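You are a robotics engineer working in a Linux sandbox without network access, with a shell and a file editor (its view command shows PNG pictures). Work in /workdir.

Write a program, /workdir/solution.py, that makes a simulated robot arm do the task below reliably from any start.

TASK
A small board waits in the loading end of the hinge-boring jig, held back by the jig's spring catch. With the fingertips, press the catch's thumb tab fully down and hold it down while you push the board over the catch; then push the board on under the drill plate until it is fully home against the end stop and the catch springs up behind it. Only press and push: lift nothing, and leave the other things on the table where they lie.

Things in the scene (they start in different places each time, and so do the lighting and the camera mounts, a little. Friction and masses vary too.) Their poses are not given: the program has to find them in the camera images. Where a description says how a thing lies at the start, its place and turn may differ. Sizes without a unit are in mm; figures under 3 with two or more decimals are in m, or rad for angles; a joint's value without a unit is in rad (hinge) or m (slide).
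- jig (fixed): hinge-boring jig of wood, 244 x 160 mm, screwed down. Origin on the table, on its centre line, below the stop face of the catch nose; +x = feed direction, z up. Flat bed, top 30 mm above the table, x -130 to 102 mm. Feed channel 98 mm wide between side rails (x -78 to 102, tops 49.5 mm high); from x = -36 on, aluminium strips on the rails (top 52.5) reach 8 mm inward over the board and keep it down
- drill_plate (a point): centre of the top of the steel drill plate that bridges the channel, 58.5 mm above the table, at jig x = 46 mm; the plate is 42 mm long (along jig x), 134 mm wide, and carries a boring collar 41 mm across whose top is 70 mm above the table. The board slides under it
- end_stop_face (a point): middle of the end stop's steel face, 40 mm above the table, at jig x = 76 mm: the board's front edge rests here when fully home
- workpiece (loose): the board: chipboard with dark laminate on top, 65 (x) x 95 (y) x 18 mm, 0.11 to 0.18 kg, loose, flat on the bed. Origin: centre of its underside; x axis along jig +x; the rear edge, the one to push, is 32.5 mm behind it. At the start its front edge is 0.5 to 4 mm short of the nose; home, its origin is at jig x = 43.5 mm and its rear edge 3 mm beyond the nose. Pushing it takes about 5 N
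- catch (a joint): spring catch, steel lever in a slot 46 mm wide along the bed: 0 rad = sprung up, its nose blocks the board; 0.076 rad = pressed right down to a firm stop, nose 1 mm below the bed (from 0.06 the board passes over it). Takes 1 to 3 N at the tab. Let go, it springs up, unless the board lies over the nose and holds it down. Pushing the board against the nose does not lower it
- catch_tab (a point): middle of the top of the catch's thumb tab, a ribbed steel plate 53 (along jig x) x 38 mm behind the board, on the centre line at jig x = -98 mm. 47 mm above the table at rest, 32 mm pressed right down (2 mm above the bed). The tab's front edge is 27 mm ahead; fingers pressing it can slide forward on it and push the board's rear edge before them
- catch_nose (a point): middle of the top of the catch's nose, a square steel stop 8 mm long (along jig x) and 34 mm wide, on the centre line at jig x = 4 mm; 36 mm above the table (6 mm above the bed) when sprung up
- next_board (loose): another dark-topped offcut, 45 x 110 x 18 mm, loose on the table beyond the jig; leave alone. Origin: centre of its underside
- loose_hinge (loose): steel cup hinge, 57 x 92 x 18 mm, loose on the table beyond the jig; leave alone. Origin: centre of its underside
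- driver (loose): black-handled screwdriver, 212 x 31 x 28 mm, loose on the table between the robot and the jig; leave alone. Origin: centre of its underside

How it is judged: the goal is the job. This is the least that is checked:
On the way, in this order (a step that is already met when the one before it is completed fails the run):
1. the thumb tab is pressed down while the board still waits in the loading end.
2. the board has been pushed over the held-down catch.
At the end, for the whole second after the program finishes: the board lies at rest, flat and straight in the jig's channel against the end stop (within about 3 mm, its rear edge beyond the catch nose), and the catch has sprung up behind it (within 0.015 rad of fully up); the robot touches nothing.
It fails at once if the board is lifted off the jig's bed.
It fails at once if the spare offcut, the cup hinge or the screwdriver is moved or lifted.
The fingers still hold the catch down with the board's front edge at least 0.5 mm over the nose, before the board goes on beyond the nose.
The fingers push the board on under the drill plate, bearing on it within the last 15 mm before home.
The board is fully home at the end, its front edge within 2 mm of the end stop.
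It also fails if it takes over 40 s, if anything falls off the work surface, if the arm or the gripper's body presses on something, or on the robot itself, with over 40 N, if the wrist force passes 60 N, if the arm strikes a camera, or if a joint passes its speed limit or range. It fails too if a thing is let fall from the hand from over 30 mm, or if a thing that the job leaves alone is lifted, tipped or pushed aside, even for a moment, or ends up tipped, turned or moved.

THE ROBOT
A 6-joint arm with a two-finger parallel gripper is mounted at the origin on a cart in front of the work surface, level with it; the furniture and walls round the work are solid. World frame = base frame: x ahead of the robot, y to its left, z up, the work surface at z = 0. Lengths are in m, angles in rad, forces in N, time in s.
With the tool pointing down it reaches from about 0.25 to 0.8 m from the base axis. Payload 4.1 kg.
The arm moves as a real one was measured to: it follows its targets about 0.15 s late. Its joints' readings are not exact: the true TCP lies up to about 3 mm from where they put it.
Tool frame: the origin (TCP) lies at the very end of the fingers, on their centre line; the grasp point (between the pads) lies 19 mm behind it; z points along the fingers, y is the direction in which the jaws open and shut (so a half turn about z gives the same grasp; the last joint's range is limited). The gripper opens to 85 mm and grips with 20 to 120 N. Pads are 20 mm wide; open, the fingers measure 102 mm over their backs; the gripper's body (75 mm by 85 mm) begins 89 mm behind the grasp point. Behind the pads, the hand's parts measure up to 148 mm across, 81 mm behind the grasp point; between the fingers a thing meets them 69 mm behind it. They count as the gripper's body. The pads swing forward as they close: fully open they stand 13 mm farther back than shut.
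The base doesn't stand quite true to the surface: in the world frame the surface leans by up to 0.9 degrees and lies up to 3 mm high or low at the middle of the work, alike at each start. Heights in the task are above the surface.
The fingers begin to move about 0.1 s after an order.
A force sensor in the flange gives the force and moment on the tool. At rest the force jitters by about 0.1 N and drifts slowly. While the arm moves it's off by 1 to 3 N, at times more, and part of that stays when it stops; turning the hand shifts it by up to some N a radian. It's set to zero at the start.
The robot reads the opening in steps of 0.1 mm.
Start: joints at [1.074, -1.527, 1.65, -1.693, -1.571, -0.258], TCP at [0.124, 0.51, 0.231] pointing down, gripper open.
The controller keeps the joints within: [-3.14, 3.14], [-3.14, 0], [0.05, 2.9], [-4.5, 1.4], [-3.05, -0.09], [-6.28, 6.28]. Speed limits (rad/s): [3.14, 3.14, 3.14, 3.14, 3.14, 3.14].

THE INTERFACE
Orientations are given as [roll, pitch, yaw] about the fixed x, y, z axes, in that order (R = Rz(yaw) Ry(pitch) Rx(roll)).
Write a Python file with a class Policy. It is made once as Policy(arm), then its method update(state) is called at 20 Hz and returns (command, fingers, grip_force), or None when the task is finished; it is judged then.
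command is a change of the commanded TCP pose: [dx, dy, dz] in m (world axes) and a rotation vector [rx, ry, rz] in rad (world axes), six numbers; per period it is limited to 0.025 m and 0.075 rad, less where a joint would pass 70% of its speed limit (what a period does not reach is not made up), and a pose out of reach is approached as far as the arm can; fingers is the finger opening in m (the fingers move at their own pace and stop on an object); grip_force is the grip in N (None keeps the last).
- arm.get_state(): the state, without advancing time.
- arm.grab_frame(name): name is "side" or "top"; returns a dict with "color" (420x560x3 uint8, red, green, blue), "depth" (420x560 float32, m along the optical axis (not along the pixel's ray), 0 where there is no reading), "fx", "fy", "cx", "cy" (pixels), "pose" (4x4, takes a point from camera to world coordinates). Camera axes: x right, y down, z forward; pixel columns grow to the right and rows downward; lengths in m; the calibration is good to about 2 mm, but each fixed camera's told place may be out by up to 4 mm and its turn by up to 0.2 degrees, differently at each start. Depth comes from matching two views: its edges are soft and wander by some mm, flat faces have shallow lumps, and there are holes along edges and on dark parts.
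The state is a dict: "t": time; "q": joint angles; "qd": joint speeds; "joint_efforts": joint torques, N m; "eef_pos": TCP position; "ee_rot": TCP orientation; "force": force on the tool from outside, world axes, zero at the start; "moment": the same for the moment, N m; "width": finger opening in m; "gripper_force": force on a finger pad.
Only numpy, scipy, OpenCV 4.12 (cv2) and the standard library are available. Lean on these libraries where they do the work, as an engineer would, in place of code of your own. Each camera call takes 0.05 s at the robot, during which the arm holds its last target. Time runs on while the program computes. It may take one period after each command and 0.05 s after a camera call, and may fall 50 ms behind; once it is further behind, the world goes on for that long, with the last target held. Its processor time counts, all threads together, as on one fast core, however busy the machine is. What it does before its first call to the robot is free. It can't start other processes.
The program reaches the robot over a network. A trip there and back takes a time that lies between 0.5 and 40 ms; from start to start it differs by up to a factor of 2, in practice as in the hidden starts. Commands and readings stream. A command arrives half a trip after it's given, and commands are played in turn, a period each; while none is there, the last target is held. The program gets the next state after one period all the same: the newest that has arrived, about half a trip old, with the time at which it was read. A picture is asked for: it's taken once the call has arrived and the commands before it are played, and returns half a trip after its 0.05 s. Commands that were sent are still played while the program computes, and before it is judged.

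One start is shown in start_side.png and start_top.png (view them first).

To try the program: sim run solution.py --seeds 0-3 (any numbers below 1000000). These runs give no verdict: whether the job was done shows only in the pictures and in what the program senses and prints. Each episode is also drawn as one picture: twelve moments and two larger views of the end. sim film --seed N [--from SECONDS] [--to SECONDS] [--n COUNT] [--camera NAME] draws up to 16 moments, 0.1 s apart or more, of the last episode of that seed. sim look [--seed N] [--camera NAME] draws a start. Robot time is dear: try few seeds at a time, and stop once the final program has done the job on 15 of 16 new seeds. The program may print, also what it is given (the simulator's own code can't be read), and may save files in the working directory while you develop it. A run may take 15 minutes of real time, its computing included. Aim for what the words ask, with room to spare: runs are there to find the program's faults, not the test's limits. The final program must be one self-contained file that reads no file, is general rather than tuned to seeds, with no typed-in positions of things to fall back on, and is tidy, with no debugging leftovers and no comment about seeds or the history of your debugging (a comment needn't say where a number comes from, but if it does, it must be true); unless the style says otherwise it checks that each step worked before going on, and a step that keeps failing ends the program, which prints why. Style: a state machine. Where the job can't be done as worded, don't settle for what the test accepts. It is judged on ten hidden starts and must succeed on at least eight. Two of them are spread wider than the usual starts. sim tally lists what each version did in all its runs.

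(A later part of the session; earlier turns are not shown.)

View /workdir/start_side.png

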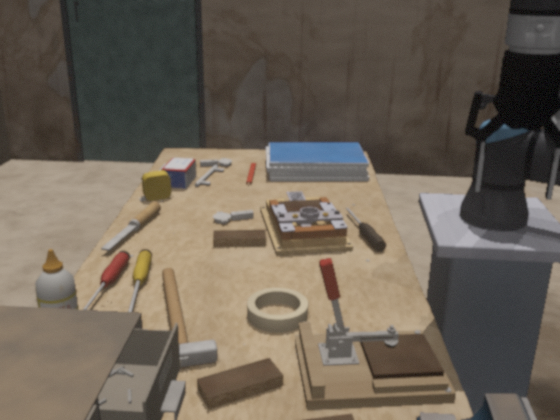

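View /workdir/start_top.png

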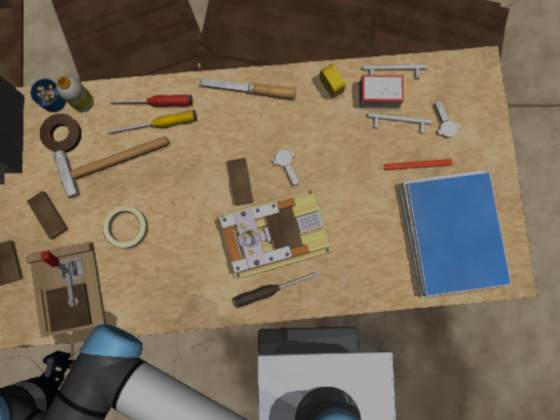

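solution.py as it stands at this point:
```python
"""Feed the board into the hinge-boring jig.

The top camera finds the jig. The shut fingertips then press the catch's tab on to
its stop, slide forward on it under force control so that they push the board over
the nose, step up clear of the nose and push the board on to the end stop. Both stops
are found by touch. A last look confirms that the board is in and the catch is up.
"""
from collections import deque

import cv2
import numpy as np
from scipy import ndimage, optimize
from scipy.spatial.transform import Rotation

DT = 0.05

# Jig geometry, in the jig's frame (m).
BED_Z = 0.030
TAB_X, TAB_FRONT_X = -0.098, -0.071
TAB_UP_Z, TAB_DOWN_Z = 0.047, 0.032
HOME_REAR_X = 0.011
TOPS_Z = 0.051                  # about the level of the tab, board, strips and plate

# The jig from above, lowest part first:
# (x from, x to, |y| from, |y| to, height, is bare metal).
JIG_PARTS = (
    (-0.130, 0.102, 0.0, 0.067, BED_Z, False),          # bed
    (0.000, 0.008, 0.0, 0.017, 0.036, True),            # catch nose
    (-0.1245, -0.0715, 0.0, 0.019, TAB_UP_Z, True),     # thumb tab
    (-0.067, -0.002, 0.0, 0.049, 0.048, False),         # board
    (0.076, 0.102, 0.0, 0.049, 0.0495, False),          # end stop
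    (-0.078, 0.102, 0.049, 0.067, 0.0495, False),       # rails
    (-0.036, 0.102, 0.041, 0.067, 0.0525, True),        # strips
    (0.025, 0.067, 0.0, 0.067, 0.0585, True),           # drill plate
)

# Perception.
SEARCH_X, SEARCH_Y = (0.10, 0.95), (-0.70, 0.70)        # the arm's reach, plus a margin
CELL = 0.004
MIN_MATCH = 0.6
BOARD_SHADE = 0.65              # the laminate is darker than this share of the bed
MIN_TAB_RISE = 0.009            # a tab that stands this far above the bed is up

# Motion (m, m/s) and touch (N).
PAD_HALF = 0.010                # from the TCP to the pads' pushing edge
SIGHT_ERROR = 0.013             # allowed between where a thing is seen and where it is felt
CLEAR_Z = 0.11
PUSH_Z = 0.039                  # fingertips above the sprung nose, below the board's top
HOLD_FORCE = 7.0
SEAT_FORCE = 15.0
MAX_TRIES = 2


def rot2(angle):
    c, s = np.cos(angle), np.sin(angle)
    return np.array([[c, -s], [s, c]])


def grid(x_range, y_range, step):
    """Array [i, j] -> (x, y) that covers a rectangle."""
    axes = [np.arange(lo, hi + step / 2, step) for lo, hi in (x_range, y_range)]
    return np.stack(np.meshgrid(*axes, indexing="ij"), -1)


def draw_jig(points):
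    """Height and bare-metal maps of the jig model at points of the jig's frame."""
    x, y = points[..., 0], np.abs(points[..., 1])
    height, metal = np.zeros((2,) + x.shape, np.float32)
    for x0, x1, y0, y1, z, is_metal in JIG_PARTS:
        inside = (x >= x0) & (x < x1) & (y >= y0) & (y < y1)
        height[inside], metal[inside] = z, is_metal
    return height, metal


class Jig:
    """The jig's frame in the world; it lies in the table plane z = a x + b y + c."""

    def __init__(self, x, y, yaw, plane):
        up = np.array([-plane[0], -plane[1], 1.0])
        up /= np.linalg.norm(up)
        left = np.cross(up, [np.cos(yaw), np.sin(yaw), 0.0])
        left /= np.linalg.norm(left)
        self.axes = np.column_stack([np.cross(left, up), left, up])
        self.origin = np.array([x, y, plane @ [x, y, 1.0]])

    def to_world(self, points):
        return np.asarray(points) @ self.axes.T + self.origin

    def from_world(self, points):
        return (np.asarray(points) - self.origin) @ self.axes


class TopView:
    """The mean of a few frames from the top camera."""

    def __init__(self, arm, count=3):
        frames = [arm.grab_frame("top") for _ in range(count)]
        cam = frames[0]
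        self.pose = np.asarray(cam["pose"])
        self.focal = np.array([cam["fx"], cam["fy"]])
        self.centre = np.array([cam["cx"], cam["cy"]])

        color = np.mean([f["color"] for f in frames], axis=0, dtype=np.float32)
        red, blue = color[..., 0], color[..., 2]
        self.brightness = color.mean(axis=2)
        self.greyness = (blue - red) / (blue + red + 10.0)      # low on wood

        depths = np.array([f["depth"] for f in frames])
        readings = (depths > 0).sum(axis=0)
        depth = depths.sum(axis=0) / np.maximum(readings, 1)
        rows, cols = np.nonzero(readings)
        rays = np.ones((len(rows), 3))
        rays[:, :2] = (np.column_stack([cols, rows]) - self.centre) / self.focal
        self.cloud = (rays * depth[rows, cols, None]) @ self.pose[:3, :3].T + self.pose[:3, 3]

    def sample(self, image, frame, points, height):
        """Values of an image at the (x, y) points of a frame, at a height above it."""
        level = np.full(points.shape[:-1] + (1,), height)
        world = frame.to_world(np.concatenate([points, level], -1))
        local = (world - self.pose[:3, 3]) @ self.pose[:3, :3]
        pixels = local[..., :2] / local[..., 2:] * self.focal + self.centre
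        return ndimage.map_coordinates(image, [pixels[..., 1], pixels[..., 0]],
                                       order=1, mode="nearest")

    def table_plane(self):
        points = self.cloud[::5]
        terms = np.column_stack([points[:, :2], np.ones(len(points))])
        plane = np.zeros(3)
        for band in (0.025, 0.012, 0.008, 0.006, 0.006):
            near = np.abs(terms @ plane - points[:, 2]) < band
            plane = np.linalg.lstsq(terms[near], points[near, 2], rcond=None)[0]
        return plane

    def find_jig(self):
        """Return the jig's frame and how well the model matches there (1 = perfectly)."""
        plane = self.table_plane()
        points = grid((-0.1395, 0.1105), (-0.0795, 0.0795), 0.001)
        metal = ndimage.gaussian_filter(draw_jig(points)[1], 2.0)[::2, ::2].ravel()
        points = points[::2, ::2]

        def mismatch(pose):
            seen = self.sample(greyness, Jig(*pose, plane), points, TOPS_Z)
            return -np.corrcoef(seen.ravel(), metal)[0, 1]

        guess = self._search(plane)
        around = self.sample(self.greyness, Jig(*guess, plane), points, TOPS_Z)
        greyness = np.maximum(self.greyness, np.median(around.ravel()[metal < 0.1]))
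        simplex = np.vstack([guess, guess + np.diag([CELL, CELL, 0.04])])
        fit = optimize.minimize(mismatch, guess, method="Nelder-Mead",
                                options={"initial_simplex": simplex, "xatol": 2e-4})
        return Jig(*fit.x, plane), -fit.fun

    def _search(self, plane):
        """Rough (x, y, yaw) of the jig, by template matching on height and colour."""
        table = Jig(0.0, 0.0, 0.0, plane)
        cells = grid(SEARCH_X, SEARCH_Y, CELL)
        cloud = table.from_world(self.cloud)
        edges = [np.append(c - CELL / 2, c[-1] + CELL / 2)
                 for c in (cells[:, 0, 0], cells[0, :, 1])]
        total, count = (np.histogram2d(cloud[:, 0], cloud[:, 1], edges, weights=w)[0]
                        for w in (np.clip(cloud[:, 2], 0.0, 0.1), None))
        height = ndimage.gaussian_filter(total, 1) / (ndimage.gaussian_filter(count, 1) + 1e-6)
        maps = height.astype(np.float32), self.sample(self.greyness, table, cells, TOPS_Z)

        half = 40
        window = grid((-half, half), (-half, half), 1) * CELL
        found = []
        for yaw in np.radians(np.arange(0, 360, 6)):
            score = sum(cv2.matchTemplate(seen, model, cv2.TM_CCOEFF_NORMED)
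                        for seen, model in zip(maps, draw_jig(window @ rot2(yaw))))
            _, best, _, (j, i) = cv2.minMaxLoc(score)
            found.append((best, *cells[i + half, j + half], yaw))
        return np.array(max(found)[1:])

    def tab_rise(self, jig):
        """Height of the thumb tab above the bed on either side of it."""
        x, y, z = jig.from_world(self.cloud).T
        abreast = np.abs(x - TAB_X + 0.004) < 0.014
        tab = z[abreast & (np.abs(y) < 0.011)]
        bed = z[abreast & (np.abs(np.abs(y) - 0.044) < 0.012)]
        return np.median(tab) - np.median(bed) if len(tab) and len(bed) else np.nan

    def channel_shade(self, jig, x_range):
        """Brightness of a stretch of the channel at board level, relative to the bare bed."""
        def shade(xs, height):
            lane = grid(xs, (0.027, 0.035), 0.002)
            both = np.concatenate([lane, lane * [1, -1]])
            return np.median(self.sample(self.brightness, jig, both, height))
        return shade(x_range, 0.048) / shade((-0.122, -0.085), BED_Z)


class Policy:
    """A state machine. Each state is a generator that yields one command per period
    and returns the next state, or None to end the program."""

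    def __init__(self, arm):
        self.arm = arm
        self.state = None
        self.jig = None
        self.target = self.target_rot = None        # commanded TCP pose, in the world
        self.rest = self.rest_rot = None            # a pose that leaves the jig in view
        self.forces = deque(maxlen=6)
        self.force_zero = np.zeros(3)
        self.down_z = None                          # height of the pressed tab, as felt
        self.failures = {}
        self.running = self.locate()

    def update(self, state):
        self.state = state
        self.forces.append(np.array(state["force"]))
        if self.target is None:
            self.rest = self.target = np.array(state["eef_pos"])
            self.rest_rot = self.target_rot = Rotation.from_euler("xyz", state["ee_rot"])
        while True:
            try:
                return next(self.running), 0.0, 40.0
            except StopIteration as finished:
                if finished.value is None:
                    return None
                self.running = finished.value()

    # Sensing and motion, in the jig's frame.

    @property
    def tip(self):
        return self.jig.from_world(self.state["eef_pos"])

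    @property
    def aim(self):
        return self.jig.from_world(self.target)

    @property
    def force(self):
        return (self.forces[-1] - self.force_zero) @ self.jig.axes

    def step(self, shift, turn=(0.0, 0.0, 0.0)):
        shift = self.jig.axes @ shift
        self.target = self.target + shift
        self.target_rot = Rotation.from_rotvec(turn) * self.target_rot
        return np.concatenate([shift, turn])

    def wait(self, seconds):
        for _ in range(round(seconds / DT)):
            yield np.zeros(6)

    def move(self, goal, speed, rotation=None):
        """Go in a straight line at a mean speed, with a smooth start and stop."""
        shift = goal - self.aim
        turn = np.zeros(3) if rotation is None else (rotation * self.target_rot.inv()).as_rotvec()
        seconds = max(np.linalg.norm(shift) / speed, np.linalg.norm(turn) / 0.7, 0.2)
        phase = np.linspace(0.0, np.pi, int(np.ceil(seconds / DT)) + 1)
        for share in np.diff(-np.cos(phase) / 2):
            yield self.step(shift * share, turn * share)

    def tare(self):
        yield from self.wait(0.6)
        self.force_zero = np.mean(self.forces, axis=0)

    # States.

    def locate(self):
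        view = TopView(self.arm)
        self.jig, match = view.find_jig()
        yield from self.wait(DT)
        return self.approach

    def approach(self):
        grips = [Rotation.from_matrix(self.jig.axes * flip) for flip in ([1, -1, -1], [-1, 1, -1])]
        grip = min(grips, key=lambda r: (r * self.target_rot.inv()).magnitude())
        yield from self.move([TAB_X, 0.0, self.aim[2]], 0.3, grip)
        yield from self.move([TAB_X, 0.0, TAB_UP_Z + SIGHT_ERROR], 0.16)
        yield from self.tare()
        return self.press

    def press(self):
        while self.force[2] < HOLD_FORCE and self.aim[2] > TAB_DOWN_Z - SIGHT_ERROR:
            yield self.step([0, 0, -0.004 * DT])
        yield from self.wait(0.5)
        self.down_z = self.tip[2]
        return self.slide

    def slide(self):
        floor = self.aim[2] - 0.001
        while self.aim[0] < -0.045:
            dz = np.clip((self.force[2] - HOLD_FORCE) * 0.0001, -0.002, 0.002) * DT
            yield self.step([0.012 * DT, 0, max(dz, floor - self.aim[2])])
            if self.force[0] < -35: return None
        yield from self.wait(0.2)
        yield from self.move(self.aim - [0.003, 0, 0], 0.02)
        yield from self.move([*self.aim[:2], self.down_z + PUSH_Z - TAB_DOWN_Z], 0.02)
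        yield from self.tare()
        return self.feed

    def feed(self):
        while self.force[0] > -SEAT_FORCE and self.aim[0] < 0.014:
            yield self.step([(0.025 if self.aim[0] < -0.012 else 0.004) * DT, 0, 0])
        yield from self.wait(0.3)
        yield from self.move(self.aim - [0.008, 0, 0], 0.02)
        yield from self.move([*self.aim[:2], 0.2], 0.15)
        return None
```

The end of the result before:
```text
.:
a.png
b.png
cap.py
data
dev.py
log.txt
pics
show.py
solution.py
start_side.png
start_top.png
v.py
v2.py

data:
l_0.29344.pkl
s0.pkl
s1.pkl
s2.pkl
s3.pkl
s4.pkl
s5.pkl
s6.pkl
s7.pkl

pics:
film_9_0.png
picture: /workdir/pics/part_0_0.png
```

```bash
cd /workdir; python3 - <<'E'
s=open('solution.py').read()
a=s.index('BOARD_SHADE ='); b=s.index('\n\ndef rot2')
s=s[:a]+'''MIN_RISE = 0.009                # about half the height of board or sprung tab over the bed
TAB_PATCH = (-0.116, -0.088, 0.0, 0.011)                # x from, x to, |y| from, |y| to
BED_PATCH = (-0.116, -0.088, 0.032, 0.056)
LOADING_PATCH = (-0.055, -0.015, 0.0, 0.030)

# Motion and touch (m, m/s, N, s).
PAD_HALF = 0.010                # from the TCP to the pads' pushing edge
SIGHT_ERROR = 0.015             # allowed between where a thing is seen and where it is felt
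BACK_OFF = 0.004                # unloads the pads, so that they can't drag the board up
PUSH_Z = 0.040                  # fingertips above the sprung nose, below the board's top
CLEAR_Z = 0.100
PRESS_SPEED, SLIDE_SPEED, FEED_SPEED, SEAT_SPEED = 0.006, 0.014, 0.025, 0.005
GRIP_FORCE = 40.0
HOLD_FORCE = 8.0
HOLD_GAIN = 0.0002              # vertical speed per N of error in the hold
SEAT_FORCE = 12.0
JAM_FORCE = 26.0
MAX_TRIES = 2
DEADLINE = 37.0                 # leaves time to get clear of the jig
'''+s[b:]
a=s.index('    def tab_rise'); b=s.index('\n\nclass Policy')
s=s[:a]+'''    def rise(self, jig, patch):
        """Height of a patch of the jig above the bare bed; NaN without depth readings."""
        x, y, z = jig.from_world(self.cloud).T

        def level(x0, x1, y0, y1):
            inside = (x > x0) & (x < x1) & (np.abs(y) >= y0) & (np.abs(y) < y1)
            return np.median(z[inside]) if inside.any() else np.nan

        return level(*patch) - level(*BED_PATCH)
'''+s[b:]
s=s.replace('from collections import deque','from collections import Counter, deque')
s=s.replace('''        self.failures = {}
''','''        self.failures = Counter()
        self.giving_up = False
''')
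s=s.replace('''        while True:
            try:
                return next(self.running), 0.0, 40.0''','''        if state["t"] > DEADLINE and not self.giving_up:
            print("Stopping: out of time.")
            self.running = self.give_up()
        while True:
            try:
                return next(self.running), 0.0, GRIP_FORCE''')
s=s[:s.index('    # States.')]+'''    def back_off(self):
        yield from self.move([self.tip[0] - BACK_OFF, *self.aim[1:]], 0.02)
        yield from self.wait(0.2)

    def get_clear(self):
        if self.aim[2] < CLEAR_Z:
            yield from self.back_off()
            yield from self.move([*self.aim[:2], CLEAR_Z], 0.1)

    def retry(self, state, problem):
        """The state to go to after a failed check."""
        self.failures[problem] += 1
        if self.failures[problem] >= MAX_TRIES:
            print(f"Stopping: {problem}.")
            return self.give_up
        print(f"Trying again: {problem}.")
        return state

    # States.

    def locate(self):
        view = TopView(self.arm)
        self.jig, match = view.find_jig()
        yield from self.wait(DT)
        if not match > MIN_MATCH:
            return self.retry(self.locate, "the jig was not found")
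        if view.rise(self.jig, LOADING_PATCH) < MIN_RISE / 2:
            return self.retry(self.locate, "no board is seen in the loading end")
        return self.approach

    def approach(self):
        """Hover over the tab with the shut fingers side by side across the channel."""
        grips = [Rotation.from_matrix(self.jig.axes * flip) for flip in ([1, -1, -1], [-1, 1, -1])]
        grip = min(grips, key=lambda r: (r * self.target_rot.inv()).magnitude())
        hover = [TAB_X, 0.0, TAB_UP_Z + SIGHT_ERROR]
        yield from self.move([TAB_X, 0.0, self.aim[2]], 0.3, grip)
        yield from self.move(hover, 0.16)
        yield from self.tare()
        if np.linalg.norm(self.tip - hover) > 0.003:
            self.target = np.array(self.state["eef_pos"])
            self.target_rot = Rotation.from_euler("xyz", self.state["ee_rot"])
            yield from self.get_clear()
            return self.retry(self.approach, "the hand did not arrive over the tab")
        if self.state["width"] > 0.003:
            return self.retry(self.approach, "the fingers did not shut")
        return self.press

    def press(self):
        """Go down until the tab meets its stop: the force must rise, and stay."""
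        while self.force[2] < HOLD_FORCE and self.aim[2] > TAB_DOWN_Z - SIGHT_ERROR:
            yield self.step([0.0, 0.0, -PRESS_SPEED * DT])
            if self.force[2] >= HOLD_FORCE:
                yield from self.wait(0.4)
        yield from self.wait(0.2)
        self.down_z = self.tip[2]
        if self.force[2] < 0.8 * HOLD_FORCE or self.down_z > TAB_DOWN_Z + SIGHT_ERROR:
            yield from self.get_clear()
            return self.retry(self.approach, "the tab's stop was not felt where it should be")
        return self.slide

    def slide(self):
        """Hold the tab down and slide off its front edge, pushing the board over the nose."""
        tab_end = TAB_FRONT_X + PAD_HALF
        on_tab = True
        while self.aim[0] < tab_end + SIGHT_ERROR + BACK_OFF:
            on_tab = on_tab and self.force[2] > HOLD_FORCE / 2
            if not on_tab and self.aim[0] < tab_end - SIGHT_ERROR:
                yield from self.get_clear()
                return self.retry(self.approach, "the fingers lost the tab")
            if -self.force[0] > JAM_FORCE:
                yield from self.get_clear()
                return self.retry(self.approach, "the board would not pass the catch")
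            climb = HOLD_GAIN * (self.force[2] - HOLD_FORCE) if on_tab else 0.0
            yield self.step([SLIDE_SPEED * DT, 0.0, climb * DT])
        yield from self.wait(0.3)
        return self.feed

    def feed(self):
        """Step up to leave room for the nose, and push the board until it stops."""
        yield from self.back_off()
        yield from self.move([*self.aim[:2], self.down_z + PUSH_Z - TAB_DOWN_Z], 0.02)
        yield from self.tare()
        home = HOME_REAR_X - PAD_HALF
        while -self.force[0] < SEAT_FORCE and self.tip[0] < home + SIGHT_ERROR:
            speed = FEED_SPEED if self.aim[0] < home - SIGHT_ERROR else SEAT_SPEED
            yield self.step([speed * DT, 0.0, 0.0])
        yield from self.wait(0.3)
        if -self.force[0] < 0.8 * SEAT_FORCE or abs(self.tip[0] - home) > SIGHT_ERROR:
            return self.retry(self.feed, "the end stop was not felt where it should be")
        return self.withdraw

    def withdraw(self):
        rest = self.jig.from_world(self.rest)
        yield from self.back_off()
        yield from self.move([*self.aim[:2], rest[2]], 0.16)
        yield from self.move(rest, 0.3, self.rest_rot)
        yield from self.wait(0.2)
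        return self.verify

    def verify(self):
        """With the loading end empty, the catch can be up only behind the board."""
        view = TopView(self.arm)
        yield from self.wait(DT)
        if not view.rise(self.jig, LOADING_PATCH) < MIN_RISE:
            return self.retry(self.verify, "the loading end does not look empty")
        if not view.rise(self.jig, TAB_PATCH) > MIN_RISE:
            return self.retry(self.re_enter, "the catch has not sprung up")
        print("Done: the board is against the end stop and the catch is up.")
        return None

    def re_enter(self):
        """Bring the fingers back into the empty loading end, for another push."""
        grip_z = self.down_z + PUSH_Z - TAB_DOWN_Z
        yield from self.move([TAB_FRONT_X / 2, 0.0, self.aim[2]], 0.3, self.grip)
        yield from self.move([TAB_FRONT_X / 2, 0.0, grip_z], 0.16)
        yield from self.wait(0.3)
        return self.feed
'''
s=s.replace('''        grips = [Rotation.from_matrix(self.jig.axes * flip) for flip in ([1, -1, -1], [-1, 1, -1])]
        grip = min(grips, key=lambda r: (r * self.target_rot.inv()).magnitude())
''','').replace('0.3, grip)','0.3, self.push_rot)').replace('self.grip)','self.push_rot)')
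s=s.replace('''        grip_z = self.down_z + PUSH_Z - TAB_DOWN_Z
''','').replace('grip_z','self.push_z').replace('self.down_z + PUSH_Z - TAB_DOWN_Z','self.push_z')
s=s.replace('''        """Hover over the tab with the shut fingers side by side across the channel."""
''','')
s=s.replace('''    def step(self''','''    @property
    def push_rot(self):
        """Pointing down, with the two fingers side by side across the channel."""
        options = [Rotation.from_matrix(self.jig.axes * flip)
                   for flip in ([1, -1, -1], [-1, 1, -1])]
        return min(options, key=lambda r: (r * self.rest_rot.inv()).magnitude())

    @property
    def push_z(self):
        return self.down_z + PUSH_Z - TAB_DOWN_Z

    def step(self''')
open('solution.py','w').write(s)
E
cat > an.py <<'E'
import pickle,sys,glob,os,numpy as np,cv2
from solution import *
class A:
    def __init__(s,d): s.d=iter(d)
    def grab_frame(s,n): return next(s.d)
ims=[]
for fn in sorted(glob.glob('data/l_*.pkl'),key=os.path.getmtime):
    L,fr=pickle.load(open(fn,'rb')); n=np.array([r[0] for r in L]); a=np.array([r[1:] for r in L])
    v0=TopView(A(fr)); j,m=v0.find_jig(); v=TopView(A(fr[-3:]))
    p,s,f=a[n=='press'],a[n=='slide'],a[n=='feed']
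    off=np.argmax(s[:,9]<4)
    g=grid((-.005,.024),(.022,.034),.0005); g=np.concatenate([g,g*[1,-1]],1)
    pr=v.sample(v.brightness,j,g,.048).mean(1); e=g[np.argmin(np.gradient(pr)),0,0]
    print(fn[7:14],'m %.2f touch %.1f down %.1f F %.1f | hold %.1f..%.1f fx %.1f off %.1f | home %.1f (%.1f) F %.1f | rise0 %.1f tab %.1f load %.1f edge %.1f'%(m,p[np.nonzero(p[:,9]<.8)[0][-1],6],p[-1,6],p[-1,9],s[:off-3,9].min(),s[:off,9].max(),-s[:,7].min(),s[off,4],f[-1,4],f[-1,4]-s[off,4],-f[-1,7],v0.rise(j,LOADING_PATCH)*1e3,v.rise(j,TAB_PATCH)*1e3,v.rise(j,LOADING_PATCH)*1e3,e*1e3))
    g=grid((-.14,.11),(-.08,.08),.0006)
    ims.append(np.dstack([v.sample(fr[-1]['color'][...,c],j,g,TOPS_Z) for c in (2,1,0)]))
while len(ims)%4: ims.append(ims[0]*0)
cv2.imwrite('a.png',np.vstack([np.hstack(ims[i:i+4]) for i in range(0,len(ims),4)]))
E
rm data/l_*; cat solution.py log.txt > dev.py; sim run dev.py --seeds 1-4; python3 an.py
```

View /workdir/a.png

```text
seed 1: ran (24.06 s, 0.19 s of it while the program computed)
  peaks (forces smoothed over 0.04 s; joint_speed as a share of its limit): {'wrist_N': 17.26, 'joint_speed': 0.5}
  printed:
    Done: the board is against the end stop and the catch is up.
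    log 0.29570
seed 2: ran (24.39 s, 0.23 s of it while the program computed)
  peaks (forces smoothed over 0.04 s; joint_speed as a share of its limit): {'wrist_N': 21.17, 'joint_speed': 0.35}
  printed:
    Done: the board is against the end stop and the catch is up.
    log 0.28009
seed 3: ran (27.92 s, 0.26 s of it while the program computed)
  peaks (forces smoothed over 0.04 s; joint_speed as a share of its limit): {'wrist_N': 18.09, 'joint_speed': 0.49}
  printed:
    Done: the board is against the end stop and the catch is up.
    log 0.29559
seed 4: ran (26.52 s, 0.22 s of it while the program computed)
  peaks (forces smoothed over 0.04 s; joint_speed as a share of its limit): {'wrist_N': 20.2, 'joint_speed': 0.35}
  printed:
    Done: the board is against the end stop and the catch is up.
    log 0.29749
seed 1 drawn, picture: /workdir/pics/film_13_1.png
seed 2 drawn, picture: /workdir/pics/film_13_2.png
seed 3 drawn, picture: /workdir/pics/film_13_3.png
seed 4 drawn, picture: /workdir/pics/film_13_4.png
4 run
0.28009 m 0.90 touch 53.9 down 37.4 F 14.6 | hold 8.0..15.3 fx 14.5 off -64.5 | home -0.7 (63.9) F 17.2 | rise0 16.2 tab 13.6 load -11.7 edge -1.5
0.29570 m 0.92 touch 48.8 down 32.4 F 14.0 | hold 7.7..14.3 fx 11.1 off -67.6 | home -3.6 (64.0) F 16.2 | rise0 21.5 tab 18.6 load -5.9 edge 9.5
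0.29749 m 0.90 touch 48.2 down 31.2 F 13.9 | hold 8.1..14.3 fx 14.9 off -61.4 | home 3.0 (64.3) F 16.6 | rise0 20.4 tab 20.6 load -4.7 edge 8.0
0.29559 m 0.92 touch 43.3 down 26.1 F 14.5 | hold 8.0..14.5 fx 13.5 off -59.9 | home 4.8 (64.7) F 17.1 | rise0 17.9 tab 14.7 load -9.6 edge 10.0
```

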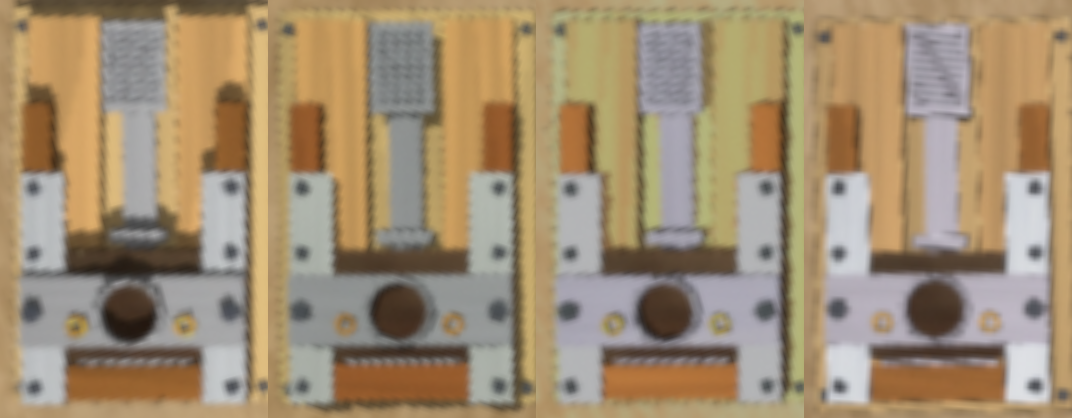

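```bash
cd /workdir; python3 - <<'E'
s=open('solution.py').read()
s+='''
    def give_up(self):
        self.giving_up = True
        yield from self.get_clear()
        yield from self.wait(0.3)
        return None
'''
s=s.replace("max(np.linalg.norm(shift) / speed, np.linalg.norm(turn) / 0.7, 0.2)","max(np.linalg.norm(shift) / speed + np.linalg.norm(turn) / TURN_SPEED, 0.2)")
s=s.replace("GRIP_FORCE = 40.0\n","TRAVEL_SPEED, LIFT_SPEED, NUDGE_SPEED = 0.3, 0.16, 0.02\nTURN_SPEED = 1.1                # rad/s\nGRIP_FORCE = 40.0\n")
a=s.index('class Policy')
s=s[:a]+s[a:].replace(', 0.3, self',', TRAVEL_SPEED, self').replace(', 0.16)',', LIFT_SPEED)').replace('], 0.1)','], LIFT_SPEED)').replace(', 0.02)',', NUDGE_SPEED)')
open('solution.py','w').write(s)
E
sed 's/^JAM_FORCE = .*/JAM_FORCE = 4.0/' solution.py > f1.py; sed 's/TAB_PATCH) > MIN_RISE/TAB_PATCH) > 1/' solution.py > f2.py; sim run f1.py --seeds 5; sim run f2.py --seeds 6; sed -n '1,62p' solution.py; sed -n '/^class Policy/,$p' solution.py
```

```text
seed 5: ran (19.37 s, 0.22 s of it while the program computed)
  peaks (forces smoothed over 0.04 s; joint_speed as a share of its limit): {'wrist_N': 17.41, 'joint_speed': 0.38}
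  printed:
    Trying again: the board would not pass the catch.
    Stopping: the board would not pass the catch.
seed 5 drawn, picture: /workdir/pics/film_14_5.png
1 run
seed 6: ran (38.62 s, 0.2 s of it while the program computed)
  peaks (forces smoothed over 0.04 s; joint_speed as a share of its limit): {'wrist_N': 17.97, 'joint_speed': 0.42}
  printed:
    Trying again: the catch has not sprung up.
    Stopping: out of time.
seed 6 drawn, picture: /workdir/pics/film_15_6.png
1 run
"""Feed the board into the hinge-boring jig.

The top camera finds the jig. The shut fingertips then press the catch's tab on to
its stop, slide forward on it under force control so that they push the board over
the nose, step up clear of the nose and push the board on to the end stop. Both stops
are found by touch. A last look confirms that the board is in and the catch is up.
"""
from collections import Counter, deque

import cv2
import numpy as np
from scipy import ndimage, optimize
from scipy.spatial.transform import Rotation

DT = 0.05

# Jig geometry, in the jig's frame (m).
BED_Z = 0.030
TAB_X, TAB_FRONT_X = -0.098, -0.071
TAB_UP_Z, TAB_DOWN_Z = 0.047, 0.032
HOME_REAR_X = 0.011
TOPS_Z = 0.051                  # about the level of the tab, board, strips and plate

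# The jig from above, lowest part first:
# (x from, x to, |y| from, |y| to, height, is bare metal).
JIG_PARTS = (
    (-0.130, 0.102, 0.0, 0.067, BED_Z, False),          # bed
    (0.000, 0.008, 0.0, 0.017, 0.036, True),            # catch nose
    (-0.1245, -0.0715, 0.0, 0.019, TAB_UP_Z, True),     # thumb tab
    (-0.067, -0.002, 0.0, 0.049, 0.048, False),         # board
    (0.076, 0.102, 0.0, 0.049, 0.0495, False),          # end stop
    (-0.078, 0.102, 0.049, 0.067, 0.0495, False),       # rails
    (-0.036, 0.102, 0.041, 0.067, 0.0525, True),        # strips
    (0.025, 0.067, 0.0, 0.067, 0.0585, True),           # drill plate
)

# Perception.
SEARCH_X, SEARCH_Y = (0.10, 0.95), (-0.70, 0.70)        # the arm's reach, plus a margin
CELL = 0.004
MIN_MATCH = 0.6
MIN_RISE = 0.009                # about half the height of board or sprung tab over the bed
TAB_PATCH = (-0.116, -0.088, 0.0, 0.011)                # x from, x to, |y| from, |y| to
BED_PATCH = (-0.116, -0.088, 0.032, 0.056)
LOADING_PATCH = (-0.055, -0.015, 0.0, 0.030)

# Motion and touch (m, m/s, N, s).
PAD_HALF = 0.010                # from the TCP to the pads' pushing edge
SIGHT_ERROR = 0.015             # allowed between where a thing is seen and where it is felt
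BACK_OFF = 0.004                # unloads the pads, so that they can't drag the board up
PUSH_Z = 0.040                  # fingertips above the sprung nose, below the board's top
CLEAR_Z = 0.100
PRESS_SPEED, SLIDE_SPEED, FEED_SPEED, SEAT_SPEED = 0.006, 0.014, 0.025, 0.005
TRAVEL_SPEED, LIFT_SPEED, NUDGE_SPEED = 0.3, 0.16, 0.02
TURN_SPEED = 1.1                # rad/s
GRIP_FORCE = 40.0
HOLD_FORCE = 8.0
HOLD_GAIN = 0.0002              # vertical speed per N of error in the hold
SEAT_FORCE = 12.0
JAM_FORCE = 26.0
MAX_TRIES = 2
DEADLINE = 37.0                 # leaves time to get clear of the jig

class Policy:
    """A state machine. Each state is a generator that yields one command per period
    and returns the next state, or None to end the program."""

    def __init__(self, arm):
        self.arm = arm
        self.state = None
        self.jig = None
        self.target = self.target_rot = None        # commanded TCP pose, in the world
        self.rest = self.rest_rot = None            # a pose that leaves the jig in view
        self.forces = deque(maxlen=6)
        self.force_zero = np.zeros(3)
        self.down_z = None                          # height of the pressed tab, as felt
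        self.failures = Counter()
        self.giving_up = False
        self.running = self.locate()

    def update(self, state):
        self.state = state
        self.forces.append(np.array(state["force"]))
        if self.target is None:
            self.rest = self.target = np.array(state["eef_pos"])
            self.rest_rot = self.target_rot = Rotation.from_euler("xyz", state["ee_rot"])
        if state["t"] > DEADLINE and not self.giving_up:
            print("Stopping: out of time.")
            self.running = self.give_up()
        while True:
            try:
                return next(self.running), 0.0, GRIP_FORCE
            except StopIteration as finished:
                if finished.value is None:
                    return None
                self.running = finished.value()

    # Sensing and motion, in the jig's frame.

    @property
    def tip(self):
        return self.jig.from_world(self.state["eef_pos"])

    @property
    def aim(self):
        return self.jig.from_world(self.target)

    @property
    def force(self):
        return (self.forces[-1] - self.force_zero) @ self.jig.axes

    @property
    def push_rot(self):
        """Pointing down, with the two fingers side by side across the channel."""
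        options = [Rotation.from_matrix(self.jig.axes * flip)
                   for flip in ([1, -1, -1], [-1, 1, -1])]
        return min(options, key=lambda r: (r * self.rest_rot.inv()).magnitude())

    @property
    def push_z(self):
        return self.down_z + PUSH_Z - TAB_DOWN_Z

    def step(self, shift, turn=(0.0, 0.0, 0.0)):
        shift = self.jig.axes @ shift
        self.target = self.target + shift
        self.target_rot = Rotation.from_rotvec(turn) * self.target_rot
        return np.concatenate([shift, turn])

    def wait(self, seconds):
        for _ in range(round(seconds / DT)):
            yield np.zeros(6)

    def move(self, goal, speed, rotation=None):
        """Go in a straight line at a mean speed, with a smooth start and stop."""
        shift = goal - self.aim
        turn = np.zeros(3) if rotation is None else (rotation * self.target_rot.inv()).as_rotvec()
        seconds = max(np.linalg.norm(shift) / speed + np.linalg.norm(turn) / TURN_SPEED, 0.2)
        phase = np.linspace(0.0, np.pi, int(np.ceil(seconds / DT)) + 1)
        for share in np.diff(-np.cos(phase) / 2):
            yield self.step(shift * share, turn * share)

    def tare(self):
        yield from self.wait(0.6)
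        self.force_zero = np.mean(self.forces, axis=0)

    def back_off(self):
        yield from self.move([self.tip[0] - BACK_OFF, *self.aim[1:]], NUDGE_SPEED)
        yield from self.wait(0.2)

    def get_clear(self):
        if self.aim[2] < CLEAR_Z:
            yield from self.back_off()
            yield from self.move([*self.aim[:2], CLEAR_Z], LIFT_SPEED)

    def retry(self, state, problem):
        """The state to go to after a failed check."""
        self.failures[problem] += 1
        if self.failures[problem] >= MAX_TRIES:
            print(f"Stopping: {problem}.")
            return self.give_up
        print(f"Trying again: {problem}.")
        return state

    # States.

    def locate(self):
        view = TopView(self.arm)
        self.jig, match = view.find_jig()
        yield from self.wait(DT)
        if not match > MIN_MATCH:
            return self.retry(self.locate, "the jig was not found")
        if view.rise(self.jig, LOADING_PATCH) < MIN_RISE / 2:
            return self.retry(self.locate, "no board is seen in the loading end")
        return self.approach

    def approach(self):
        hover = [TAB_X, 0.0, TAB_UP_Z + SIGHT_ERROR]
        yield from self.move([TAB_X, 0.0, self.aim[2]], TRAVEL_SPEED, self.push_rot)
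        yield from self.move(hover, LIFT_SPEED)
        yield from self.tare()
        if np.linalg.norm(self.tip - hover) > 0.003:
            self.target = np.array(self.state["eef_pos"])
            self.target_rot = Rotation.from_euler("xyz", self.state["ee_rot"])
            yield from self.get_clear()
            return self.retry(self.approach, "the hand did not arrive over the tab")
        if self.state["width"] > 0.003:
            return self.retry(self.approach, "the fingers did not shut")
        return self.press

    def press(self):
        """Go down until the tab meets its stop: the force must rise, and stay."""
        while self.force[2] < HOLD_FORCE and self.aim[2] > TAB_DOWN_Z - SIGHT_ERROR:
            yield self.step([0.0, 0.0, -PRESS_SPEED * DT])
            if self.force[2] >= HOLD_FORCE:
                yield from self.wait(0.4)
        yield from self.wait(0.2)
        self.down_z = self.tip[2]
        if self.force[2] < 0.8 * HOLD_FORCE or self.down_z > TAB_DOWN_Z + SIGHT_ERROR:
            yield from self.get_clear()
            return self.retry(self.approach, "the tab's stop was not felt where it should be")
        return self.slide

    def slide(self):
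        """Hold the tab down and slide off its front edge, pushing the board over the nose."""
        tab_end = TAB_FRONT_X + PAD_HALF
        on_tab = True
        while self.aim[0] < tab_end + SIGHT_ERROR + BACK_OFF:
            on_tab = on_tab and self.force[2] > HOLD_FORCE / 2
            if not on_tab and self.aim[0] < tab_end - SIGHT_ERROR:
                yield from self.get_clear()
                return self.retry(self.approach, "the fingers lost the tab")
            if -self.force[0] > JAM_FORCE:
                yield from self.get_clear()
                return self.retry(self.approach, "the board would not pass the catch")
            climb = HOLD_GAIN * (self.force[2] - HOLD_FORCE) if on_tab else 0.0
            yield self.step([SLIDE_SPEED * DT, 0.0, climb * DT])
        yield from self.wait(0.3)
        return self.feed

    def feed(self):
        """Step up to leave room for the nose, and push the board until it stops."""
        yield from self.back_off()
        yield from self.move([*self.aim[:2], self.push_z], NUDGE_SPEED)
        yield from self.tare()
        home = HOME_REAR_X - PAD_HALF
        while -self.force[0] < SEAT_FORCE and self.tip[0] < home + SIGHT_ERROR:
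            speed = FEED_SPEED if self.aim[0] < home - SIGHT_ERROR else SEAT_SPEED
            yield self.step([speed * DT, 0.0, 0.0])
        yield from self.wait(0.3)
        if -self.force[0] < 0.8 * SEAT_FORCE or abs(self.tip[0] - home) > SIGHT_ERROR:
            return self.retry(self.feed, "the end stop was not felt where it should be")
        return self.withdraw

    def withdraw(self):
        rest = self.jig.from_world(self.rest)
        yield from self.back_off()
        yield from self.move([*self.aim[:2], rest[2]], LIFT_SPEED)
        yield from self.move(rest, TRAVEL_SPEED, self.rest_rot)
        yield from self.wait(0.2)
        return self.verify

    def verify(self):
        """With the loading end empty, the catch can be up only behind the board."""
        view = TopView(self.arm)
        yield from self.wait(DT)
        if not view.rise(self.jig, LOADING_PATCH) < MIN_RISE:
            return self.retry(self.verify, "the loading end does not look empty")
        if not view.rise(self.jig, TAB_PATCH) > MIN_RISE:
            return self.retry(self.re_enter, "the catch has not sprung up")
        print("Done: the board is against the end stop and the catch is up.")
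        return None

    def re_enter(self):
        """Bring the fingers back into the empty loading end, for another push."""
        yield from self.move([TAB_FRONT_X / 2, 0.0, self.aim[2]], TRAVEL_SPEED, self.push_rot)
        yield from self.move([TAB_FRONT_X / 2, 0.0, self.push_z], LIFT_SPEED)
        yield from self.wait(0.3)
        return self.feed

    def give_up(self):
        self.giving_up = True
        yield from self.get_clear()
        yield from self.wait(0.3)
        return None
```

```bash
cd /workdir; sed -i 's/^DEADLINE = 37.0/DEADLINE = 36.0/' solution.py; sim run solution.py --seeds 100-107
```

```text
seed 100: ran (26.56 s, 0.24 s of it while the program computed)
  peaks (forces smoothed over 0.04 s; joint_speed as a share of its limit): {'wrist_N': 19.77, 'joint_speed': 0.37}
  printed:
    Done: the board is against the end stop and the catch is up.
seed 101: ran (27.54 s, 0.23 s of it while the program computed)
  peaks (forces smoothed over 0.04 s; joint_speed as a share of its limit): {'wrist_N': 16.19, 'joint_speed': 0.43}
  printed:
    Done: the board is against the end stop and the catch is up.
seed 102: ran (26.88 s, 0.22 s of it while the program computed)
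  peaks (forces smoothed over 0.04 s; joint_speed as a share of its limit): {'wrist_N': 17.62, 'joint_speed': 0.39}
  printed:
    Done: the board is against the end stop and the catch is up.
seed 103: ran (25.35 s, 0.24 s of it while the program computed)
  peaks (forces smoothed over 0.04 s; joint_speed as a share of its limit): {'wrist_N': 16.77, 'joint_speed': 0.42}
  printed:
    Done: the board is against the end stop and the catch is up.
seed 104: ran (26.97 s, 0.21 s of it while the program computed)
  peaks (forces smoothed over 0.04 s; joint_speed as a share of its limit): {'wrist_N': 19.23, 'joint_speed': 0.38}
  printed:
    Done: the board is against the end stop and the catch is up.
seed 105: ran (24.7 s, 0.19 s of it while the program computed)
  peaks (forces smoothed over 0.04 s; joint_speed as a share of its limit): {'wrist_N': 19.19, 'joint_speed': 0.36}
  printed:
    Done: the board is against the end stop and the catch is up.
seed 106: ran (26.47 s, 0.25 s of it while the program computed)
  peaks (forces smoothed over 0.04 s; joint_speed as a share of its limit): {'wrist_N': 19.54, 'joint_speed': 0.37}
  printed:
    Done: the board is against the end stop and the catch is up.
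seed 107: ran (27.94 s, 0.23 s of it while the program computed)
  peaks (forces smoothed over 0.04 s; joint_speed as a share of its limit): {'wrist_N': 15.62, 'joint_speed': 0.38}
  printed:
    Done: the board is against the end stop and the catch is up.
seed 100 drawn, picture: /workdir/pics/film_23_100.png
seed 101 drawn, picture: /workdir/pics/film_23_101.png
seed 102 drawn, picture: /workdir/pics/film_23_102.png
seed 103 drawn, picture: /workdir/pics/film_23_103.png
seed 104 drawn, picture: /workdir/pics/film_23_104.png
seed 105 drawn, picture: /workdir/pics/film_23_105.png
seed 106 drawn, picture: /workdir/pics/film_23_106.png
seed 107 drawn, picture: /workdir/pics/film_23_107.png
8 run
```

```bash
cd /workdir; sim run solution.py --seeds 108-115 | grep -v drawn; python3 - <<'E'
import cv2,glob,numpy as np
ims=[]
for s in range(100,116):
    im=cv2.imread(glob.glob(f'pics/film_*_{s}.png')[0])[795:1025,180:440]
    im=cv2.resize(im,None,fx=1.7,fy=1.7,interpolation=cv2.INTER_CUBIC); cv2.putText(im,str(s),(5,20),0,.7,(0,0,0),2); ims.append(im)
cv2.imwrite('a.png',np.vstack([np.hstack(ims[i:i+4]) for i in range(0,16,4)]))
E
sim tally
```

View /workdir/a.png

View /workdir/pics/film_23_107.png

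```text
seed 108: ran (26.11 s, 0.2 s of it while the program computed)
  peaks (forces smoothed over 0.04 s; joint_speed as a share of its limit): {'wrist_N': 19.67, 'joint_speed': 0.36}
  printed:
    Done: the board is against the end stop and the catch is up.
seed 109: ran (27.15 s, 0.19 s of it while the program computed)
  peaks (forces smoothed over 0.04 s; joint_speed as a share of its limit): {'wrist_N': 18.7, 'joint_speed': 0.39}
  printed:
    Done: the board is against the end stop and the catch is up.
seed 110: ran (26.12 s, 0.21 s of it while the program computed)
  peaks (forces smoothed over 0.04 s; joint_speed as a share of its limit): {'wrist_N': 18.54, 'joint_speed': 0.34}
  printed:
    Done: the board is against the end stop and the catch is up.
seed 111: ran (27.9 s, 0.19 s of it while the program computed)
  peaks (forces smoothed over 0.04 s; joint_speed as a share of its limit): {'wrist_N': 17.19, 'joint_speed': 0.44}
  printed:
    Done: the board is against the end stop and the catch is up.
seed 112: ran (25.22 s, 0.22 s of it while the program computed)
  peaks (forces smoothed over 0.04 s; joint_speed as a share of its limit): {'wrist_N': 21.19, 'joint_speed': 0.35}
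  printed:
    Done: the board is against the end stop and the catch is up.
seed 113: ran (26.4 s, 0.24 s of it while the program computed)
  peaks (forces smoothed over 0.04 s; joint_speed as a share of its limit): {'wrist_N': 17.41, 'joint_speed': 0.37}
  printed:
    Done: the board is against the end stop and the catch is up.
seed 114: ran (28.08 s, 0.22 s of it while the program computed)
  peaks (forces smoothed over 0.04 s; joint_speed as a share of its limit): {'wrist_N': 17.18, 'joint_speed': 0.41}
  printed:
    Done: the board is against the end stop and the catch is up.
seed 115: ran (27.1 s, 0.24 s of it while the program computed)
  peaks (forces smoothed over 0.04 s; joint_speed as a share of its limit): {'wrist_N': 18.82, 'joint_speed': 0.38}
  printed:
    Done: the board is against the end stop and the catch is up.
8 run
version 1, cap.py: 8 runs, on seeds 0-7; peak wrist force 0 N, highest fall 0 mm, largest shift of a thing to be left alone 0 mm
version 2, dev.py: 1 runs, on seeds 0; peak wrist force 23 N, highest fall 0 mm, largest shift of a thing to be left alone 0 mm
version 3, dev.py: 4 runs, on seeds 1-4; peak wrist force 21 N, highest fall 0 mm, largest shift of a thing to be left alone 0 mm
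version 4, f1.py: 1 runs, on seeds 5; peak wrist force 17 N, highest fall 0 mm, largest shift of a thing to be left alone 0 mm
version 5, f2.py: 1 runs, on seeds 6; peak wrist force 18 N, highest fall 0 mm, largest shift of a thing to be left alone 0 mm
version 6, solution.py as it stands: 16 runs, on seeds 100-115; peak wrist force 21 N, highest fall 0 mm, largest shift of a thing to be left alone 0 mm
```

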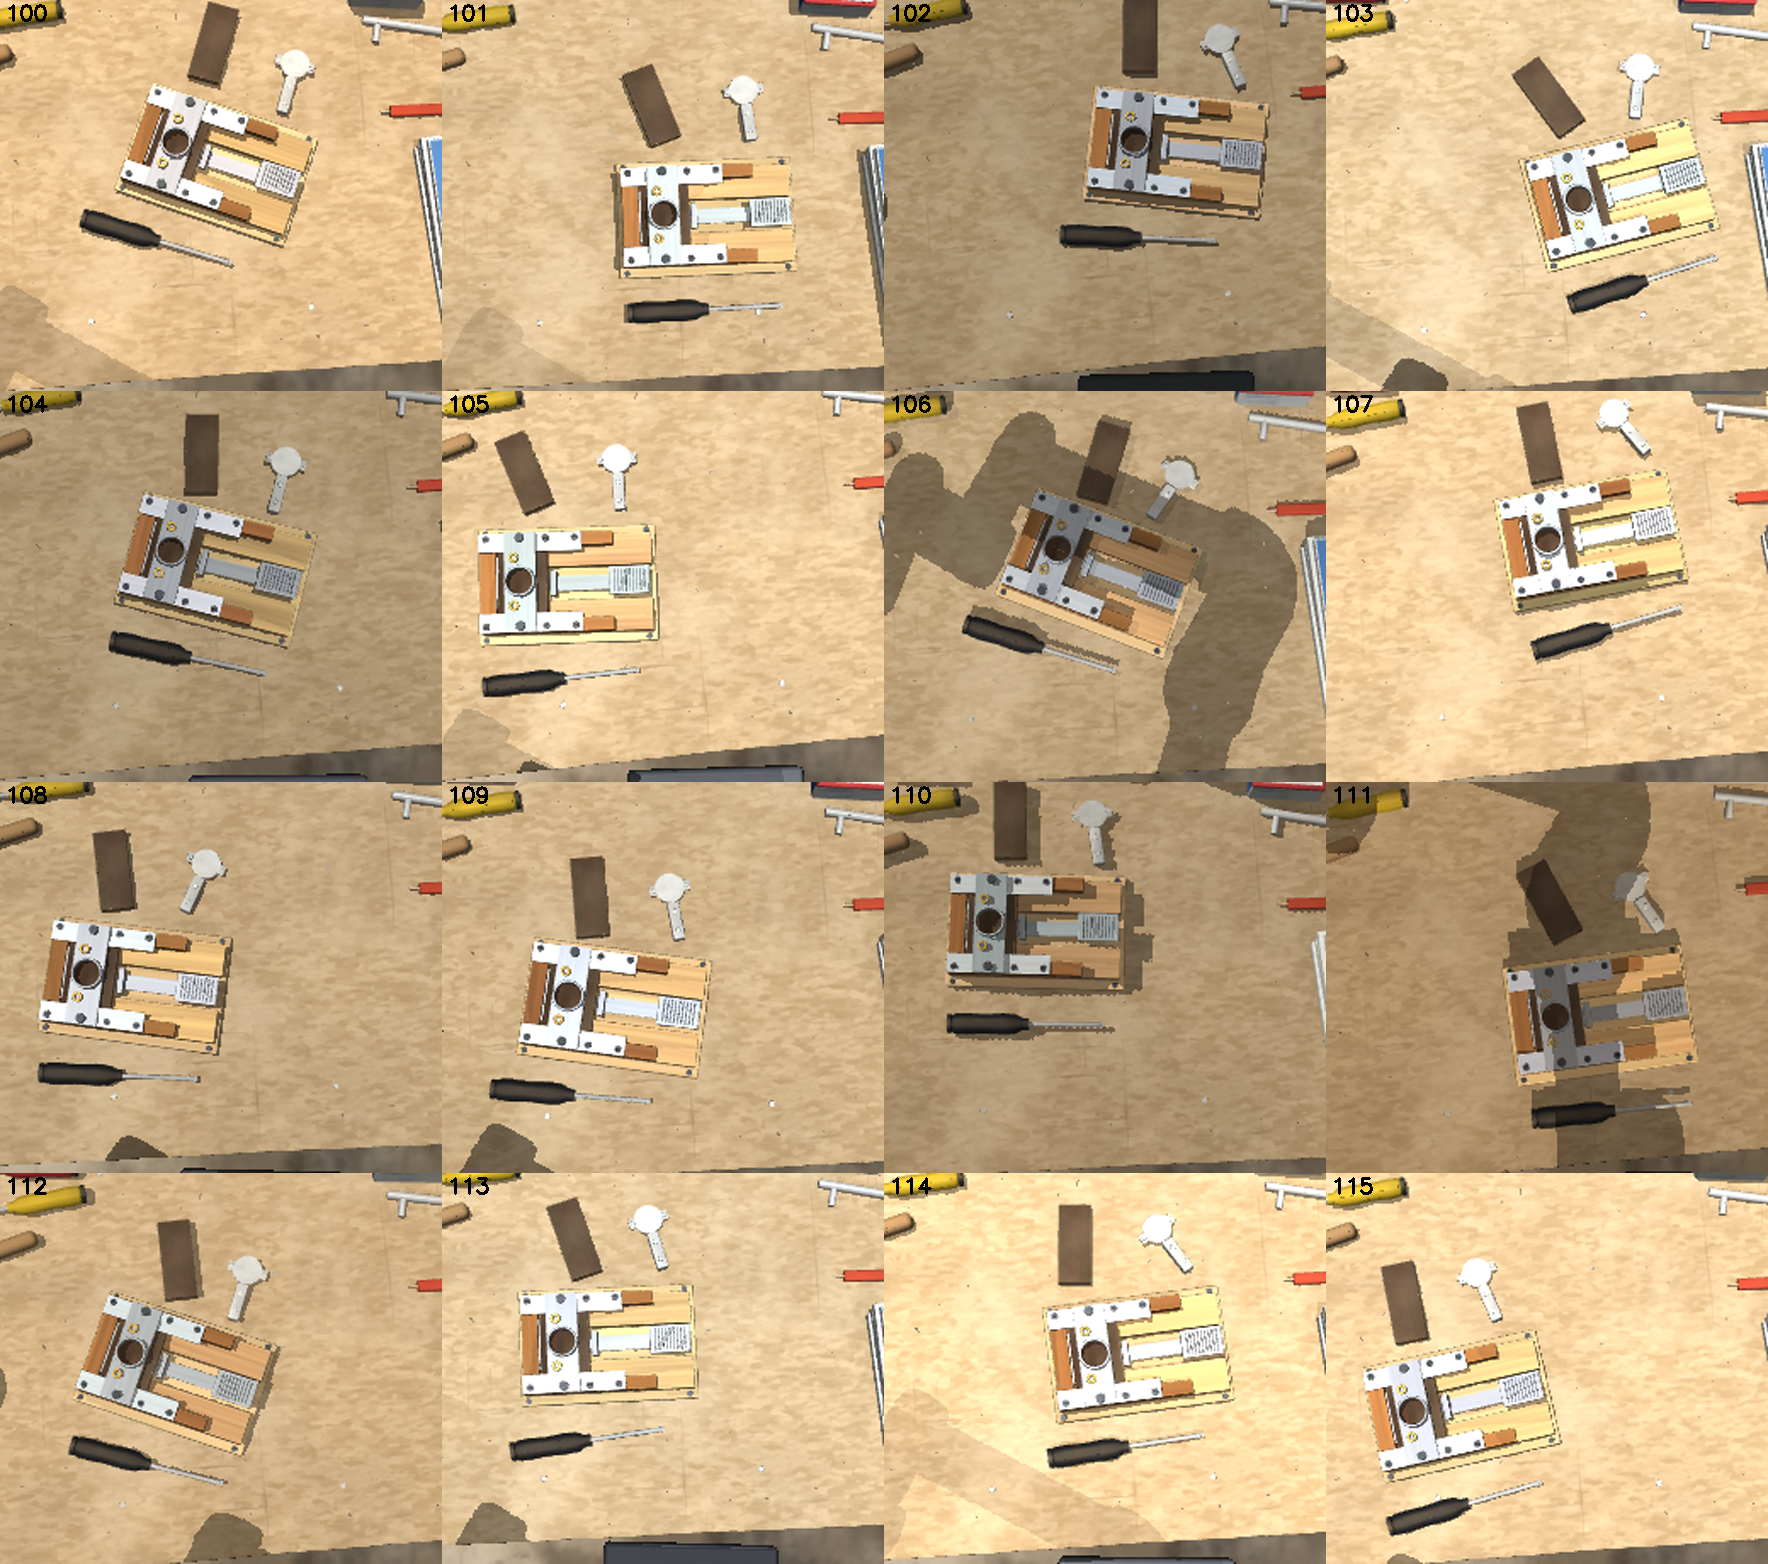

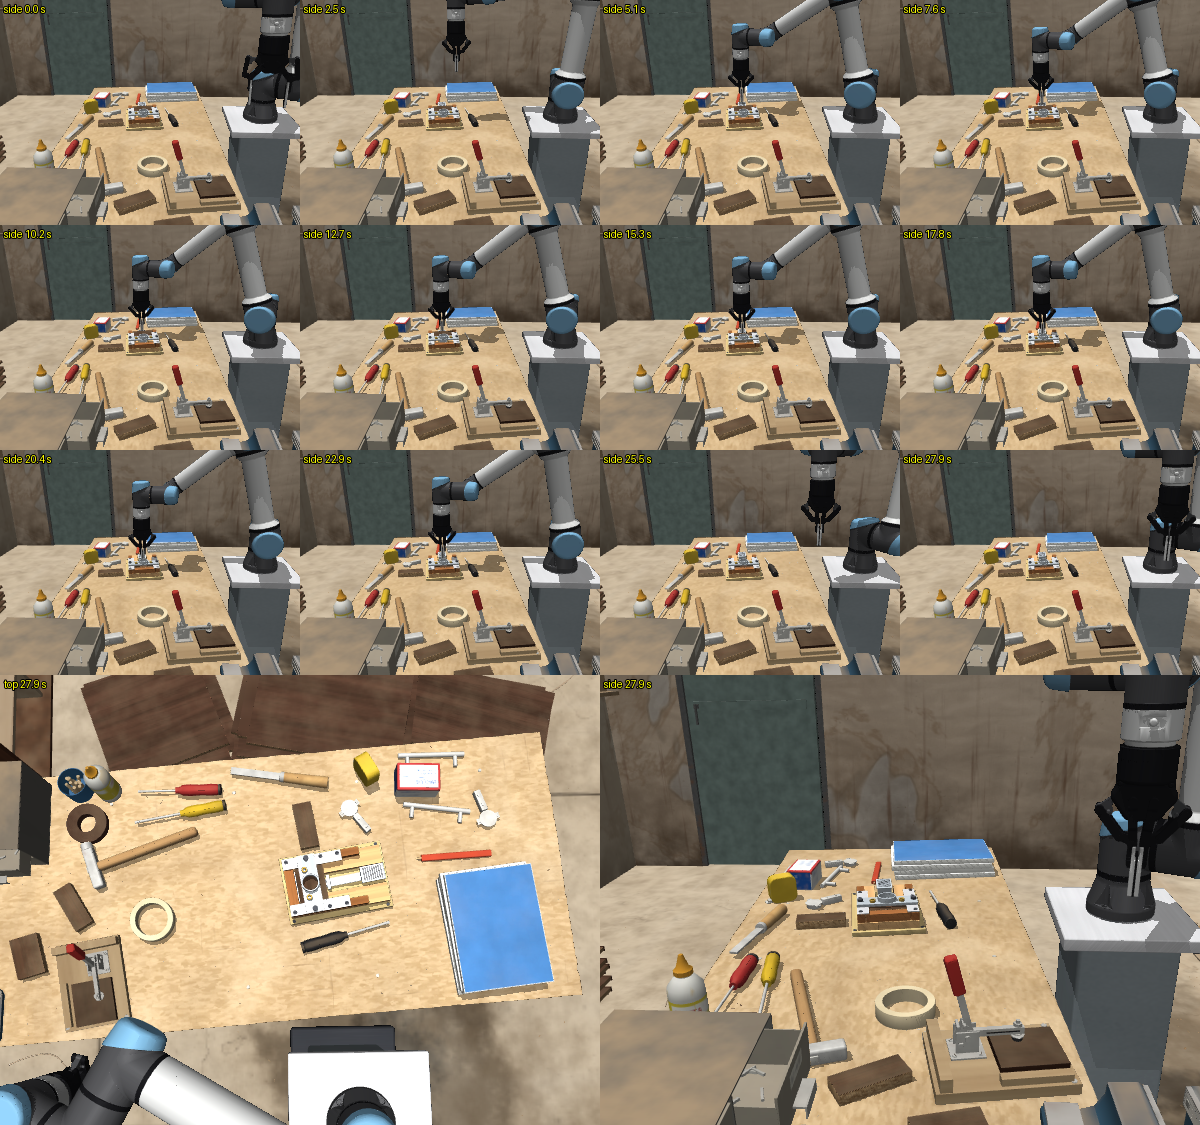

